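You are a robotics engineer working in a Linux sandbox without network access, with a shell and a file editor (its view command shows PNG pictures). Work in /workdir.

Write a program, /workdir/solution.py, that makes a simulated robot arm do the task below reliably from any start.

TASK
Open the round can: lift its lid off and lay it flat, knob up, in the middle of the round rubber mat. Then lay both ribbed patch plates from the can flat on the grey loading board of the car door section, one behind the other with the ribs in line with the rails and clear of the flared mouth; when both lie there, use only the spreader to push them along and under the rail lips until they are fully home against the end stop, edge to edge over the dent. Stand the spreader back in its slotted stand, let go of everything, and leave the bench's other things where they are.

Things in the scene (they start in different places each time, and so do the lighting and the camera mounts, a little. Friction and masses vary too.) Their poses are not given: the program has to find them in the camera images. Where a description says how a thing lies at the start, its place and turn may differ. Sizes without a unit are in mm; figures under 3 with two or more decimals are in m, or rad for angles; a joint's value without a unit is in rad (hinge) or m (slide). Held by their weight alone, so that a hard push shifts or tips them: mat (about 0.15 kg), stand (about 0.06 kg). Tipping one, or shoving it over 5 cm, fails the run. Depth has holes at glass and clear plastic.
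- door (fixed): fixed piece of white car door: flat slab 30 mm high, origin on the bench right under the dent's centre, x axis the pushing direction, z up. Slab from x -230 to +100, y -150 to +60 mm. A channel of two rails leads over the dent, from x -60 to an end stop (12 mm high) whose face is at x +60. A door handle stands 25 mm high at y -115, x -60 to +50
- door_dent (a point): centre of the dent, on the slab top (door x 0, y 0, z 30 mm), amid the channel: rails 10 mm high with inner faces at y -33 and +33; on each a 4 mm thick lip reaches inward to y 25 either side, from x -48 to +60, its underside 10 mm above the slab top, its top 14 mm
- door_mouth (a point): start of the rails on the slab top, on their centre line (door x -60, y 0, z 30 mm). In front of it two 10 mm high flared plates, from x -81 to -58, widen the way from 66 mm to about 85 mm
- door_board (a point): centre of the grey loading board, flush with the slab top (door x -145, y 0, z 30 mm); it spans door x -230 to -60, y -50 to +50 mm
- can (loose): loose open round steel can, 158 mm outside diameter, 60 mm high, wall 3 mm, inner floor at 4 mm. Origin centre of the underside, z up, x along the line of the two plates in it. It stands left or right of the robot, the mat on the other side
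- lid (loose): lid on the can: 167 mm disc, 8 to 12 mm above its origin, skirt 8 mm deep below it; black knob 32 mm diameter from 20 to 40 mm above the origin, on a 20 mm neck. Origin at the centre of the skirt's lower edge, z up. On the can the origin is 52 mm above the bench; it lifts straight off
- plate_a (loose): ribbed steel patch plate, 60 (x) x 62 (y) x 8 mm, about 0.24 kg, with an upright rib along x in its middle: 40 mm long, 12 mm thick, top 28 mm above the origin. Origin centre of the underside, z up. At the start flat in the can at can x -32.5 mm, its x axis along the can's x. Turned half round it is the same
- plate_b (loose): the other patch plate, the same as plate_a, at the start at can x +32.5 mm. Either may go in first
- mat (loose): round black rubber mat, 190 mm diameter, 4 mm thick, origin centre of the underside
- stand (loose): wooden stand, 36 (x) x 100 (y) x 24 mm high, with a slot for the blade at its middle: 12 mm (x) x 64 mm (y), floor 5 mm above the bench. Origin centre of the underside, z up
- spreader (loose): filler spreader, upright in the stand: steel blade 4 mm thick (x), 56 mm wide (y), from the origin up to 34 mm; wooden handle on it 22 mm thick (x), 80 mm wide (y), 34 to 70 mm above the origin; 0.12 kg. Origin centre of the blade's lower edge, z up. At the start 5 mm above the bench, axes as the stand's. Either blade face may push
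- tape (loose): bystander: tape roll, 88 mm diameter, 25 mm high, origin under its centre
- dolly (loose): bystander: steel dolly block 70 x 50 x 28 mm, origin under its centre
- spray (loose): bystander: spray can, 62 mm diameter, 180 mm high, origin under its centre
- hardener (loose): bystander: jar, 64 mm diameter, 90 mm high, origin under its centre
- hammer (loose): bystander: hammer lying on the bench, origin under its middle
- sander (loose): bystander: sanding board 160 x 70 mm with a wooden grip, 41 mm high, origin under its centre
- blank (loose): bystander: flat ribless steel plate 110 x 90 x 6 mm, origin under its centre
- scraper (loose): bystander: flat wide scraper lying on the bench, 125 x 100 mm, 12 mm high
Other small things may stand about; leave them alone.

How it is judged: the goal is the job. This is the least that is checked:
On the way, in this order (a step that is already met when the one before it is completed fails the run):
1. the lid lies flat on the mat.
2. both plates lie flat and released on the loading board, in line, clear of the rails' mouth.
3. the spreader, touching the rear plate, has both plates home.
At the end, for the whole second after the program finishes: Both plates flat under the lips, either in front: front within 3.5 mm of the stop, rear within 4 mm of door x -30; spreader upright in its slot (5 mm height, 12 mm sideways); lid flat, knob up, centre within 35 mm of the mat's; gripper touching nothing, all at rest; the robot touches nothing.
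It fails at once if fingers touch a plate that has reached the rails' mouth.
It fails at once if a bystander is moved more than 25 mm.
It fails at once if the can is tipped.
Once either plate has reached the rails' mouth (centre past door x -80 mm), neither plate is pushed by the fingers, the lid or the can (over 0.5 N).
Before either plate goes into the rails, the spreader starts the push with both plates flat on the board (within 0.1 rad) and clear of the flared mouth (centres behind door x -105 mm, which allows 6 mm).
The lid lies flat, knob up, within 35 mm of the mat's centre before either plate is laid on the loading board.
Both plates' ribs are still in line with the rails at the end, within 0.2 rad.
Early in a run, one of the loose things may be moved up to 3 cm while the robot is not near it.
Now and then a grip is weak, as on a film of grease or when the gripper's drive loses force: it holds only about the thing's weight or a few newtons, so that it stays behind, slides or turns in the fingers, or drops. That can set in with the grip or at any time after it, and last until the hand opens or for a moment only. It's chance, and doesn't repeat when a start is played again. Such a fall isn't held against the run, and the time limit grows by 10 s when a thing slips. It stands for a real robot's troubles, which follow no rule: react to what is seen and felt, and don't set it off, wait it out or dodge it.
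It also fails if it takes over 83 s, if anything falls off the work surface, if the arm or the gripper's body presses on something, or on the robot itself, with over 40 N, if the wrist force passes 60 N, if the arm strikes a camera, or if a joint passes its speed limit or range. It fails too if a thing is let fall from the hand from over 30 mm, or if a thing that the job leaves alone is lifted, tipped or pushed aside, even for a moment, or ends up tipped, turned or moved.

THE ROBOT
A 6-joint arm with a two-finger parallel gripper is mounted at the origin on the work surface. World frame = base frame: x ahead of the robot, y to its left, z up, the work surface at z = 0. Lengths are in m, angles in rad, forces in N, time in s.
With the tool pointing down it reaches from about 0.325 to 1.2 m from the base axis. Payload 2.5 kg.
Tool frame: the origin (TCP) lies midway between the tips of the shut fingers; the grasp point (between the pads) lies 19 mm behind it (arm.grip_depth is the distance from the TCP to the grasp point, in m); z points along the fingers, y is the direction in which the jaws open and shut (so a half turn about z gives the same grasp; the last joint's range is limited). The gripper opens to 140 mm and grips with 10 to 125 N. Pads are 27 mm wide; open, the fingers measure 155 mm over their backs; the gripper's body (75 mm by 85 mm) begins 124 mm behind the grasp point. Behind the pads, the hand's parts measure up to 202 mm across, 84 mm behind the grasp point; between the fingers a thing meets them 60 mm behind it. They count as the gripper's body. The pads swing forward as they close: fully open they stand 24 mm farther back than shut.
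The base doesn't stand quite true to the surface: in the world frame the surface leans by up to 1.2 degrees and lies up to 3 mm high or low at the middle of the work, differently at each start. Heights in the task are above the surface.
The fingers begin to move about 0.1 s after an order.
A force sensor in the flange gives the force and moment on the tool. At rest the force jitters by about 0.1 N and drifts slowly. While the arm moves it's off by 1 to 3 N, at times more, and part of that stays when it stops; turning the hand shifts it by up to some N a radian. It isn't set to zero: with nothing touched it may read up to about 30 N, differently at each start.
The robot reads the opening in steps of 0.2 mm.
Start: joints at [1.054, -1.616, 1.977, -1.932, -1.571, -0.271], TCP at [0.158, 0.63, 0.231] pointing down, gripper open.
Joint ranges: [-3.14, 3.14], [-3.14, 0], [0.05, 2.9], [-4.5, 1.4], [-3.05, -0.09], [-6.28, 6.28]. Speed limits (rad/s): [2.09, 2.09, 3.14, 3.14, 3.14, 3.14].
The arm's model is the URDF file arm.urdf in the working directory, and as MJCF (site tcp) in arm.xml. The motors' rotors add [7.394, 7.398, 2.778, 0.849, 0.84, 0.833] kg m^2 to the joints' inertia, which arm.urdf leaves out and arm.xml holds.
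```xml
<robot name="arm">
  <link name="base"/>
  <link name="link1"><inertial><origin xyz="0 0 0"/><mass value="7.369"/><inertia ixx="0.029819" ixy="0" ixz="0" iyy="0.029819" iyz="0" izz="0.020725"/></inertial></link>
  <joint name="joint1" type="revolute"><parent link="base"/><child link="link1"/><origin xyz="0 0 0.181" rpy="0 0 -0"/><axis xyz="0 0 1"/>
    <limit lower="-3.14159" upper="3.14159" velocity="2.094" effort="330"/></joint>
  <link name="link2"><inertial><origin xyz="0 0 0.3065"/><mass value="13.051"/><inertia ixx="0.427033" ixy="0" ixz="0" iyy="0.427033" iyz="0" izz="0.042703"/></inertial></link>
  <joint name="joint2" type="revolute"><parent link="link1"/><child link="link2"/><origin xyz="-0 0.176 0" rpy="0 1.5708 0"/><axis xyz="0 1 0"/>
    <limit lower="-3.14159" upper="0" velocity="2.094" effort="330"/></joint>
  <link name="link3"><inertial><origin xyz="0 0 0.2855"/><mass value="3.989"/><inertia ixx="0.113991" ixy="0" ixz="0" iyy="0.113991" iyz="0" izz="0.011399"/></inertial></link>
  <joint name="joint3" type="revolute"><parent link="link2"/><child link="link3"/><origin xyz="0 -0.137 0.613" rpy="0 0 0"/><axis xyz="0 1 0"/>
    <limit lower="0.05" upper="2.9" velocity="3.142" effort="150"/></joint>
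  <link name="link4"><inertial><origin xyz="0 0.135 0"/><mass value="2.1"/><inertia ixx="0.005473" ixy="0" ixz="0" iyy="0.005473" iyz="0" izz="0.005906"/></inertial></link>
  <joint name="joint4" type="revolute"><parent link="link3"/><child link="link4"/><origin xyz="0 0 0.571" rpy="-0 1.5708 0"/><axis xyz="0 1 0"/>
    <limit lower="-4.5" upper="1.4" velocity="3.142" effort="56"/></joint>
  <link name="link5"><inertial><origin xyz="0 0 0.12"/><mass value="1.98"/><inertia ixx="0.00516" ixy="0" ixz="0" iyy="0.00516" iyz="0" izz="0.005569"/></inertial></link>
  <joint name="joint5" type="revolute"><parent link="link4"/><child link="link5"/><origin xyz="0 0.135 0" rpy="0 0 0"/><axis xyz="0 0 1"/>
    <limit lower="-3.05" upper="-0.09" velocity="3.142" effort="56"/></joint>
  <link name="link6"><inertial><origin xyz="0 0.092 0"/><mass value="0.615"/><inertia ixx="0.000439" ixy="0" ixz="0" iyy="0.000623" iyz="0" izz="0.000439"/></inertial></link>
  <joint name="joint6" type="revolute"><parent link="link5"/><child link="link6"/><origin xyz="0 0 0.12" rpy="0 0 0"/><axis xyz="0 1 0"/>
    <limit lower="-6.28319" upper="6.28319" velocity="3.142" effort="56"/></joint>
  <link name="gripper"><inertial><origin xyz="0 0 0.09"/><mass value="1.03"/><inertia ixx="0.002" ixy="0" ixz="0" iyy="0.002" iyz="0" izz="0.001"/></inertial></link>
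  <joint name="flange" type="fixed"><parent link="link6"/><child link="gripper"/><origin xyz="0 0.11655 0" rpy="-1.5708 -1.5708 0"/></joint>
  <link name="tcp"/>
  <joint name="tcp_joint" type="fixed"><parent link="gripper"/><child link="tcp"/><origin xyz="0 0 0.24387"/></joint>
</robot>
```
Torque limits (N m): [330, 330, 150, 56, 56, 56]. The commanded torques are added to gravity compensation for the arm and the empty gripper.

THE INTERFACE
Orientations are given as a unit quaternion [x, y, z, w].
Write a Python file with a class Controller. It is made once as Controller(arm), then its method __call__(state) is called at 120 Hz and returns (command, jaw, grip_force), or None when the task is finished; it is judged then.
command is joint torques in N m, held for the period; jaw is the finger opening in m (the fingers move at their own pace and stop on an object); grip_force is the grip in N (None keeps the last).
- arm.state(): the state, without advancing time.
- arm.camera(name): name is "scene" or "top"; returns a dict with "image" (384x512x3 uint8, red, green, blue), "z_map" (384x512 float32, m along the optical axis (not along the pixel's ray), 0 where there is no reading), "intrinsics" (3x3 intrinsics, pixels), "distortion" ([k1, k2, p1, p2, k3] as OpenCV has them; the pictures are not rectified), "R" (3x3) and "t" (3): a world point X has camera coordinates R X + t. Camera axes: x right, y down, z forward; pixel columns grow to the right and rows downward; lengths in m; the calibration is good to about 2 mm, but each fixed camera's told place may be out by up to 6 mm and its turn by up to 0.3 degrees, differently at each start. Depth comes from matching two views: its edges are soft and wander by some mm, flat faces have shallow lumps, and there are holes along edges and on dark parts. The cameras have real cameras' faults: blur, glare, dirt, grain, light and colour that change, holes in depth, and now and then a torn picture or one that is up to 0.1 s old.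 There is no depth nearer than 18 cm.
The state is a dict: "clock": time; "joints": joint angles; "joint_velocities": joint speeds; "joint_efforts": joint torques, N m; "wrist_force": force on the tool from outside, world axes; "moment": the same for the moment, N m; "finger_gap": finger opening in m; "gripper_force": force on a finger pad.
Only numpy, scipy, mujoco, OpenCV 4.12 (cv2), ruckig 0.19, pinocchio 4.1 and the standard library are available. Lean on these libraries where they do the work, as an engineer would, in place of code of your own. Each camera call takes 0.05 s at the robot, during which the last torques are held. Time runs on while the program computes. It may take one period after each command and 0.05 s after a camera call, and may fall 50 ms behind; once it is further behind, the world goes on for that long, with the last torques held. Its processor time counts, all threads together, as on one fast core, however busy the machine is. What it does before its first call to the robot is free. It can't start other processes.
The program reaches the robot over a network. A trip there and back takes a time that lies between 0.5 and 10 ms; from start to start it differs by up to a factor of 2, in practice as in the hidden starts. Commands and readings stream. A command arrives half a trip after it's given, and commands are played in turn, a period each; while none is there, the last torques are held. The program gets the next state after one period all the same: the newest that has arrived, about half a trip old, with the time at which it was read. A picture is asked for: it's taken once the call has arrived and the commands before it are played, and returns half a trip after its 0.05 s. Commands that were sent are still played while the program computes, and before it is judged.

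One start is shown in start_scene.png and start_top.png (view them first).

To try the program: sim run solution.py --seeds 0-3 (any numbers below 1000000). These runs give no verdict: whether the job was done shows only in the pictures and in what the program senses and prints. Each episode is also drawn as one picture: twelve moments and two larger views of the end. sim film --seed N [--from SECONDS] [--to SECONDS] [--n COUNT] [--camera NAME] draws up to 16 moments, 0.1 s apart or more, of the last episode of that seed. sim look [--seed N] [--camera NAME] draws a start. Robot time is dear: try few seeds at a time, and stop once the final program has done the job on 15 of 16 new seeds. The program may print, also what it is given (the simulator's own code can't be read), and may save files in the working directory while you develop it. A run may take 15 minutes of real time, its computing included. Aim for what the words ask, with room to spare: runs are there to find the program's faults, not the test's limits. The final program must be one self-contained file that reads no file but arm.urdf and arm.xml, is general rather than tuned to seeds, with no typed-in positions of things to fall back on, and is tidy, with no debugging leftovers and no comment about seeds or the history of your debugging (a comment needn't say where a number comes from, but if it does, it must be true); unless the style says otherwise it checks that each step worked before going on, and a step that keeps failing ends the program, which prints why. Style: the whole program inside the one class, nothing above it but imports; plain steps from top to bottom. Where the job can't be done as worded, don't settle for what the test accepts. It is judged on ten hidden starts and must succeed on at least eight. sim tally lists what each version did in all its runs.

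```bash
cd /workdir; ls -la; cat arm.xml; sim --help; nproc; python -V
```

View /workdir/start_scene.png

View /workdir/start_top.png

```text
total 608
drwxr-xr-x  3 agent agent   4096 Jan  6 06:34 .
drwxr-xr-x 23 root  root    4096 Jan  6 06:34 ..
-rw-r--r--  1 agent agent   2862 Jan  1  1970 arm.urdf
-rw-r--r--  1 agent agent   1916 Jan  1  1970 arm.xml
drwxr-xr-x  2 agent agent   4096 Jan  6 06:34 pics
-rw-r--r--  1 agent agent 394263 Jan  1  1970 start_scene.png
-rw-r--r--  1 agent agent 203623 Jan  1  1970 start_top.png
<mujoco model="arm">
  <compiler angle="radian" eulerseq="XYZ"/>
  <worldbody>
    <body name="link1" pos="0 0 0.181" euler="0 0 -0">
      <joint name="joint1" axis="0 0 1" range="-3.14159 3.14159" armature="7.39"/>
      <inertial pos="0 0 0" mass="7.369" fullinertia="0.029819 0.029819 0.020725 0 0 0"/>
      <body name="link2" pos="-0 0.176 0" euler="0 1.5708 0">
        <joint name="joint2" axis="0 1 0" range="-3.14159 0" armature="7.4"/>
        <inertial pos="0 0 0.3065" mass="13.051" fullinertia="0.427033 0.427033 0.042703 0 0 0"/>
        <body name="link3" pos="0 -0.137 0.613" euler="0 0 0">
          <joint name="joint3" axis="0 1 0" range="0.05 2.9" armature="2.78"/>
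          <inertial pos="0 0 0.2855" mass="3.989" fullinertia="0.113991 0.113991 0.011399 0 0 0"/>
          <body name="link4" pos="0 0 0.571" euler="-0 1.5708 0">
            <joint name="joint4" axis="0 1 0" range="-4.5 1.4" armature="0.849"/>
            <inertial pos="0 0.135 0" mass="2.1" fullinertia="0.005473 0.005473 0.005906 0 0 0"/>
            <body name="link5" pos="0 0.135 0" euler="0 0 0">
              <joint name="joint5" axis="0 0 1" range="-3.05 -0.09" armature="0.84"/>
              <inertial pos="0 0 0.12" mass="1.98" fullinertia="0.00516 0.00516 0.005569 0 0 0"/>
              <body name="link6" pos="0 0 0.12" euler="0 0 0">
                <joint name="joint6" axis="0 1 0" range="-6.28319 6.28319" armature="0.833"/>
                <inertial pos="0 0.092 0" mass="0.615" fullinertia="0.000439 0.000623 0.000439 0 0 0"/>
                <body name="gripper" pos="0 0.11655 0" euler="-1.5708 -1.5708 0">
                  <inertial pos="0 0 0.090" mass="1.03" diaginertia="0.002 0.002 0.001"/>
                  <site name="tcp" pos="0 0 0.24387"/>
                </body>
              </body>
            </body>
          </body>
        </body>
      </body>
    </body>
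  </worldbody>
</mujoco>usage: sim [-h] {run,look,film,tally} ...

positional arguments:
  {run,look,film,tally}

options:
  -h, --help            show this help message and exit
4
Python 3.13.15
```

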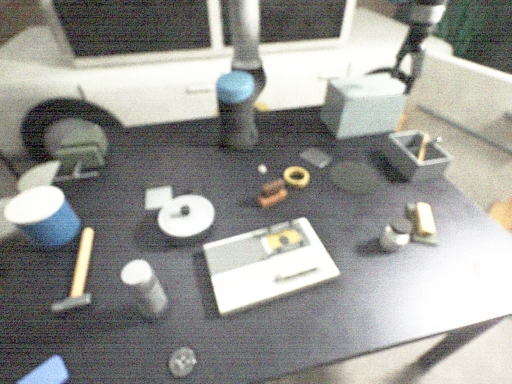

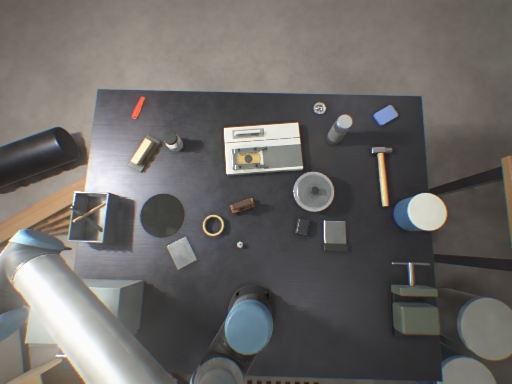

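```bash
cd /workdir; for c in run look film tally; do sim $c --help; done; ls pics; sim tally; for s in 0 1 2 3 4 5; do sim look --seed $s --camera top; done; ls pics
```

```text
usage: sim run [-h] [--seeds SEEDS] [--film] program

positional arguments:
  program

options:
  -h, --help     show this help message and exit
  --seeds SEEDS
  --film
usage: sim look [-h] [--seed SEED] [--camera CAMERA]

options:
  -h, --help       show this help message and exit
  --seed SEED
  --camera CAMERA
usage: sim film [-h] [--seed SEED] [--from START] [--to STOP] [--n N]
                [--camera CAMERA]

options:
  -h, --help       show this help message and exit
  --seed SEED
  --from START
  --to STOP
  --n N
  --camera CAMERA
usage: sim tally [-h] [program]

positional arguments:
  program

options:
  -h, --help  show this help message and exit
no runs yet
picture: /workdir/pics/look_1.png
picture: /workdir/pics/look_2.png
picture: /workdir/pics/look_3.png
picture: /workdir/pics/look_4.png
picture: /workdir/pics/look_5.png
picture: /workdir/pics/look_6.png
look_1.png
look_2.png
look_3.png
look_4.png
look_5.png
look_6.png
```

```bash
cd /workdir; python -c "
import cv2,numpy as np
im=[cv2.imread(f'pics/look_{i}.png') for i in range(1,7)]
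print(im[0].shape)
cv2.imwrite('m.png',np.vstack([np.hstack(im[:3]),np.hstack(im[3:])]))"
```

View /workdir/m.png

```text
(384, 512, 3)
```

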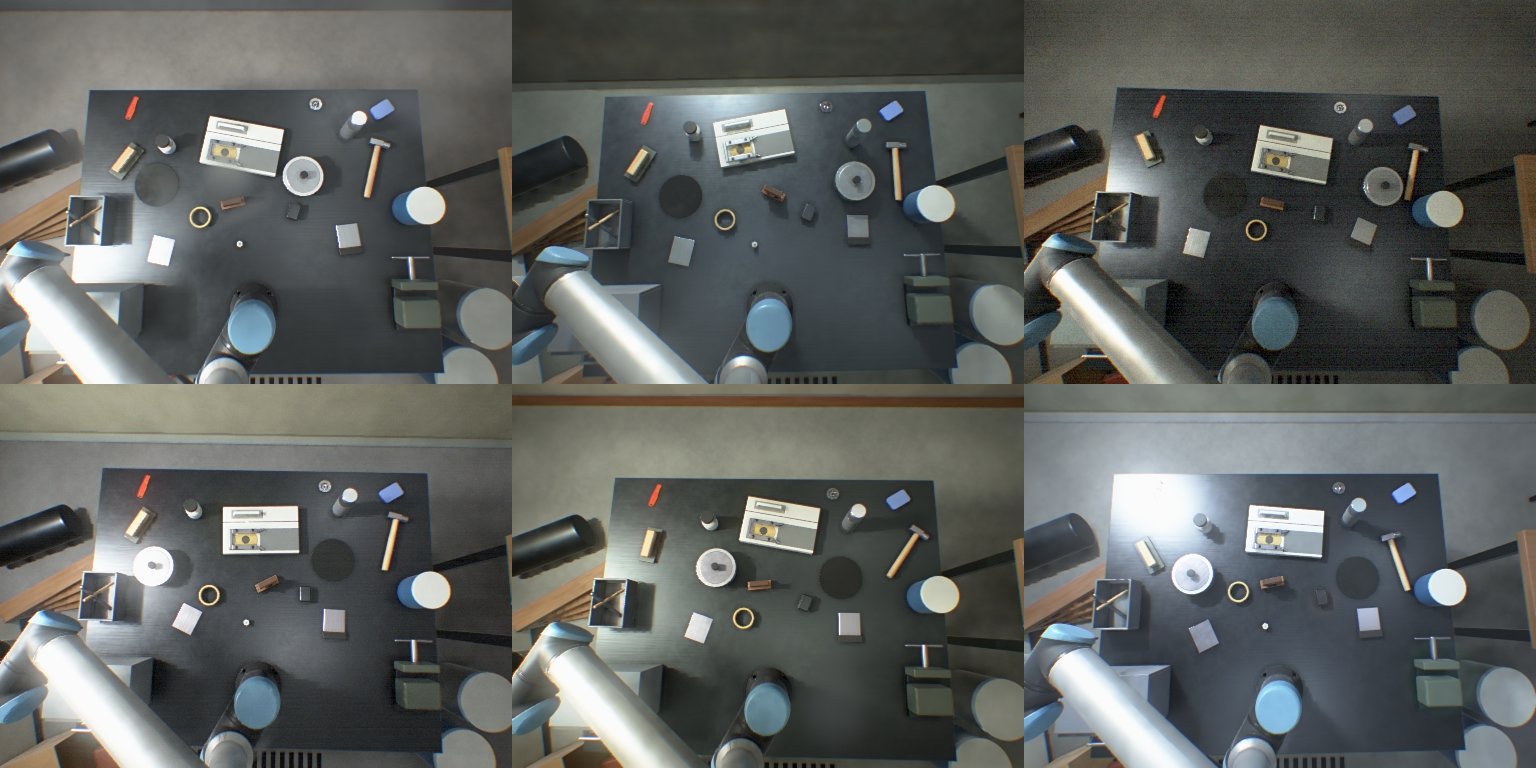

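```bash
cd /workdir; mkdir -p data; cat > cap.py <<'E'
import numpy as np, pickle, glob, time
class Controller:
    def __init__(s, arm):
        s.arm=arm; s.n=0; s.f=[]; s.st=[]
        print([a for a in dir(arm) if not a.startswith('_')], arm.grip_depth)
    def __call__(s, st):
        s.n+=1; s.st.append(st)
        if s.n==1: print(st)
        if s.n%2==0:
            nm=['top','scene'][len(s.f)%2]
            s.f.append((nm,st['clock'],s.arm.camera(nm)))
        if len(s.f)>=16:
            k=len(glob.glob('data/cap*.pkl'))
            import os
            pickle.dump((s.f,s.st),open(f'data/cap_{time.time():.3f}_{os.getpid()}.pkl','wb')); print(st['clock'], os.getpid(), st['joints']); return None
        return np.zeros(6),0.14,None
E
time sim run cap.py --seeds 0-7; ls data pics
```

```text
seed 0: ran (2.37 s)
  peaks (forces smoothed over 0.04 s; joint_speed as a share of its limit): {'wrist_N': 0.43, 'joint_speed': 0.0}
  printed:
    ['MotionError', 'camera', 'grip_depth', 'state'] 0.0188
    {'clock': 0.0, 'joints': array([ 1.05397404, -1.61594123,  1.97834916, -1.93160131, -1.57079905,
           -0.27106564]), 'joint_velocities': array([ 0.00189547, -0.00109769, -0.00383209, -0.00159013, -0.00315415,
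           -0.00012598]), 'joint_efforts': array([ 7.17773612e-02, -4.09801904e+01, -4.44932143e+01, -4.24166809e+00,
           -1.58389857e-02,  2.22360027e-03]), 'wrist_force': array([ 2.39521938,  4.42637916, -7.40287905]), 'moment': array([ 0.11547088, -0.14500221, -0.04781808]), 'gripper_force': 0.0, 'finger_gap': 0.13992}
    1.025 1290 [ 1.05402907 -1.61582557  1.97821624 -1.93168052 -1.57065976 -0.27099477]
seed 1: ran (2.37 s)
  peaks (forces smoothed over 0.04 s; joint_speed as a share of its limit): {'wrist_N': 0.43, 'joint_speed': 0.0}
  printed:
    ['MotionError', 'camera', 'grip_depth', 'state'] 0.0188
    {'clock': 0.0, 'joints': array([ 1.05401343, -1.61592667,  1.97831317, -1.93162877, -1.57078908,
           -0.27098463]), 'joint_velocities': array([-0.00071437,  0.00074359, -0.00327104, -0.00017004,  0.00410003,
            0.00316586]), 'joint_efforts': array([-8.78599637e-01, -3.95002362e+01, -4.48190291e+01, -4.28501035e+00,
           -2.79373270e-02,  5.70708312e-03]), 'wrist_force': array([ 0.61019625, -4.34616077, -1.91234191]), 'moment': array([-0.03537111,  0.02275723, -0.04037695]), 'gripper_force': 0.0, 'finger_gap': 0.13992}
    1.025 1293 [ 1.05401138 -1.61581348  1.97821153 -1.93166734 -1.57068171 -0.27100811]
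seed 2: ran (2.38 s)
  peaks (forces smoothed over 0.04 s; joint_speed as a share of its limit): {'wrist_N': 0.43, 'joint_speed': 0.0}
  printed:
    ['MotionError', 'camera', 'grip_depth', 'state'] 0.0188
    {'clock': 0.0, 'joints': array([ 1.05404401, -1.61590897,  1.97832469, -1.93160474, -1.57082404,
           -0.27096029]), 'joint_velocities': array([-0.00117509, -0.00160926,  0.00234382,  0.0013439 ,  0.00227595,
           -0.00289799]), 'joint_efforts': array([ 2.92083691e-01, -4.13403752e+01, -4.44178936e+01, -4.23196148e+00,
           -1.07661742e-02, -4.53362420e-03]), 'wrist_force': array([-0.18066888, -1.5522638 , -6.38657966]), 'moment': array([ 0.04544187,  0.09270843, -0.02174027]), 'gripper_force': 0.0, 'finger_gap': 0.13992}
    1.0333 1289 [ 1.05401835 -1.61580047  1.97814823 -1.93166185 -1.57063851 -0.27100321]
seed 3: ran (2.38 s)
  peaks (forces smoothed over 0.04 s; joint_speed as a share of its limit): {'wrist_N': 0.42, 'joint_speed': 0.0}
  printed:
    ['MotionError', 'camera', 'grip_depth', 'state'] 0.0188
    {'clock': 0.0, 'joints': array([ 1.05400715, -1.6159137 ,  1.97829363, -1.93160858, -1.57075228,
           -0.27100097]), 'joint_velocities': array([-0.00180094,  0.0019612 ,  0.00035955,  0.00209397, -0.0007559 ,
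           -0.0020086 ]), 'joint_efforts': array([ 1.06101666e+00, -4.14248117e+01, -4.43963852e+01, -4.22189476e+00,
            3.52447371e-02, -7.43792230e-04]), 'wrist_force': array([2.127694  , 0.07918762, 0.370081  ]), 'moment': array([-0.00757819, -0.02679538, -0.00680561]), 'gripper_force': 0.0, 'finger_gap': 0.13992}
    1.0333 1291 [ 1.05403706 -1.61579851  1.97817812 -1.93164179 -1.5706392  -0.27103643]
seed 4: ran (2.37 s)
  peaks (forces smoothed over 0.04 s; joint_speed as a share of its limit): {'wrist_N': 0.43, 'joint_speed': 0.0}
  printed:
    ['MotionError', 'camera', 'grip_depth', 'state'] 0.0188
    {'clock': 0.0, 'joints': array([ 1.05401861, -1.61592499,  1.97832422, -1.93158016, -1.57078344,
           -0.27100293]), 'joint_velocities': array([-0.00040167,  0.00096858, -0.00112462, -0.00170255, -0.00175096,
            0.00077211]), 'joint_efforts': array([-6.58416351e-01, -3.95311358e+01, -4.48217148e+01, -4.28324329e+00,
           -2.70703320e-02, -3.30690215e-03]), 'wrist_force': array([-5.39485823, -0.53103329, -1.58598354]), 'moment': array([ 0.00294527,  0.16704756, -0.04278802]), 'gripper_force': 0.0, 'finger_gap': 0.13992}
    1.025 4952 [ 1.05400561 -1.6158303   1.97823745 -1.93166893 -1.57069248 -0.27097453]
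seed 5: ran (2.38 s)
  peaks (forces smoothed over 0.04 s; joint_speed as a share of its limit): {'wrist_N': 0.43, 'joint_speed': 0.0}
  printed:
    ['MotionError', 'camera', 'grip_depth', 'state'] 0.0188
    {'clock': 0.0, 'joints': array([ 1.05401798, -1.61594044,  1.97830764, -1.93165527, -1.57077762,
           -0.27104159]), 'joint_velocities': array([ 0.00103351,  0.00405545, -0.00188993, -0.00338377,  0.00114921,
           -0.00018285]), 'joint_efforts': array([ 1.28119647e-01, -4.14281709e+01, -4.44061496e+01, -4.22415085e+00,
           -2.96204453e-02,  2.97035735e-03]), 'wrist_force': array([ 0.93917296, -5.17948129, -1.03940548]), 'moment': array([-0.31956529, -0.10310985,  0.20924587]), 'gripper_force': 0.0, 'finger_gap': 0.13992}
    1.0333 4955 [ 1.05398294 -1.61579564  1.9782047  -1.93171283 -1.57062735 -0.27104908]
seed 6: ran (2.37 s)
  peaks (forces smoothed over 0.04 s; joint_speed as a share of its limit): {'wrist_N': 0.43, 'joint_speed': 0.0}
  printed:
    ['MotionError', 'camera', 'grip_depth', 'state'] 0.0188
    {'clock': 0.0, 'joints': array([ 1.05397865, -1.61595916,  1.97831334, -1.93161853, -1.57083245,
           -0.27096551]), 'joint_velocities': array([-0.0020274 ,  0.00332682,  0.00022718, -0.00199656, -0.0012187 ,
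            0.00105381]), 'joint_efforts': array([-7.23719026e-01, -3.99182647e+01, -4.47334994e+01, -4.26565804e+00,
           -2.90123371e-02,  2.78481224e-03]), 'wrist_force': array([-2.23738356,  5.94665465,  0.64731803]), 'moment': array([0.15901789, 0.04049631, 0.07412751]), 'gripper_force': 0.0, 'finger_gap': 0.13992}
    1.025 4958 [ 1.05397053 -1.61584958  1.97821321 -1.93165636 -1.57066398 -0.27102156]
seed 7: ran (2.38 s)
  peaks (forces smoothed over 0.04 s; joint_speed as a share of its limit): {'wrist_N': 0.43, 'joint_speed': 0.0}
  printed:
    ['MotionError', 'camera', 'grip_depth', 'state'] 0.0188
    {'clock': 0.0, 'joints': array([ 1.05397756, -1.61590405,  1.97829869, -1.93166762, -1.57078456,
           -0.27103145]), 'joint_velocities': array([-0.001493  ,  0.00021964,  0.00014595,  0.00032249,  0.00311279,
           -0.00230399]), 'joint_efforts': array([ 6.21364930e-01, -4.17283915e+01, -4.43331496e+01, -4.20560955e+00,
           -6.10271822e-03, -8.84370153e-03]), 'wrist_force': array([ 1.26086771, -4.16587818,  0.44021233]), 'moment': array([-0.0771154 , -0.03099065, -0.00246661]), 'gripper_force': 0.0, 'finger_gap': 0.13992}
    1.0333 4964 [ 1.05401696 -1.61583185  1.97817014 -1.93170922 -1.57061251 -0.27099606]
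seed 0 drawn, picture: /workdir/pics/film_8_0.png
seed 1 drawn, picture: /workdir/pics/film_8_1.png
seed 2 drawn, picture: /workdir/pics/film_8_2.png
seed 3 drawn, picture: /workdir/pics/film_8_3.png
seed 4 drawn, picture: /workdir/pics/film_8_4.png
seed 5 drawn, picture: /workdir/pics/film_8_5.png
seed 6 drawn, picture: /workdir/pics/film_8_6.png
seed 7 drawn, picture: /workdir/pics/film_8_7.png
8 run
data:
cap_1799217369.451_1289.pkl
cap_1799217370.045_1290.pkl
cap_1799217370.087_1291.pkl
cap_1799217370.914_1293.pkl
cap_1799217383.809_4952.pkl
cap_1799217384.337_4955.pkl
cap_1799217386.136_4958.pkl
cap_1799217387.385_4964.pkl

pics:
film_8_0.png
film_8_1.png
film_8_2.png
film_8_3.png
film_8_4.png
film_8_5.png
film_8_6.png
film_8_7.png
look_1.png
look_2.png
look_3.png
look_4.png
look_5.png
look_6.png

real	0m38.995s
user	0m0.052s
sys	0m0.004s
```

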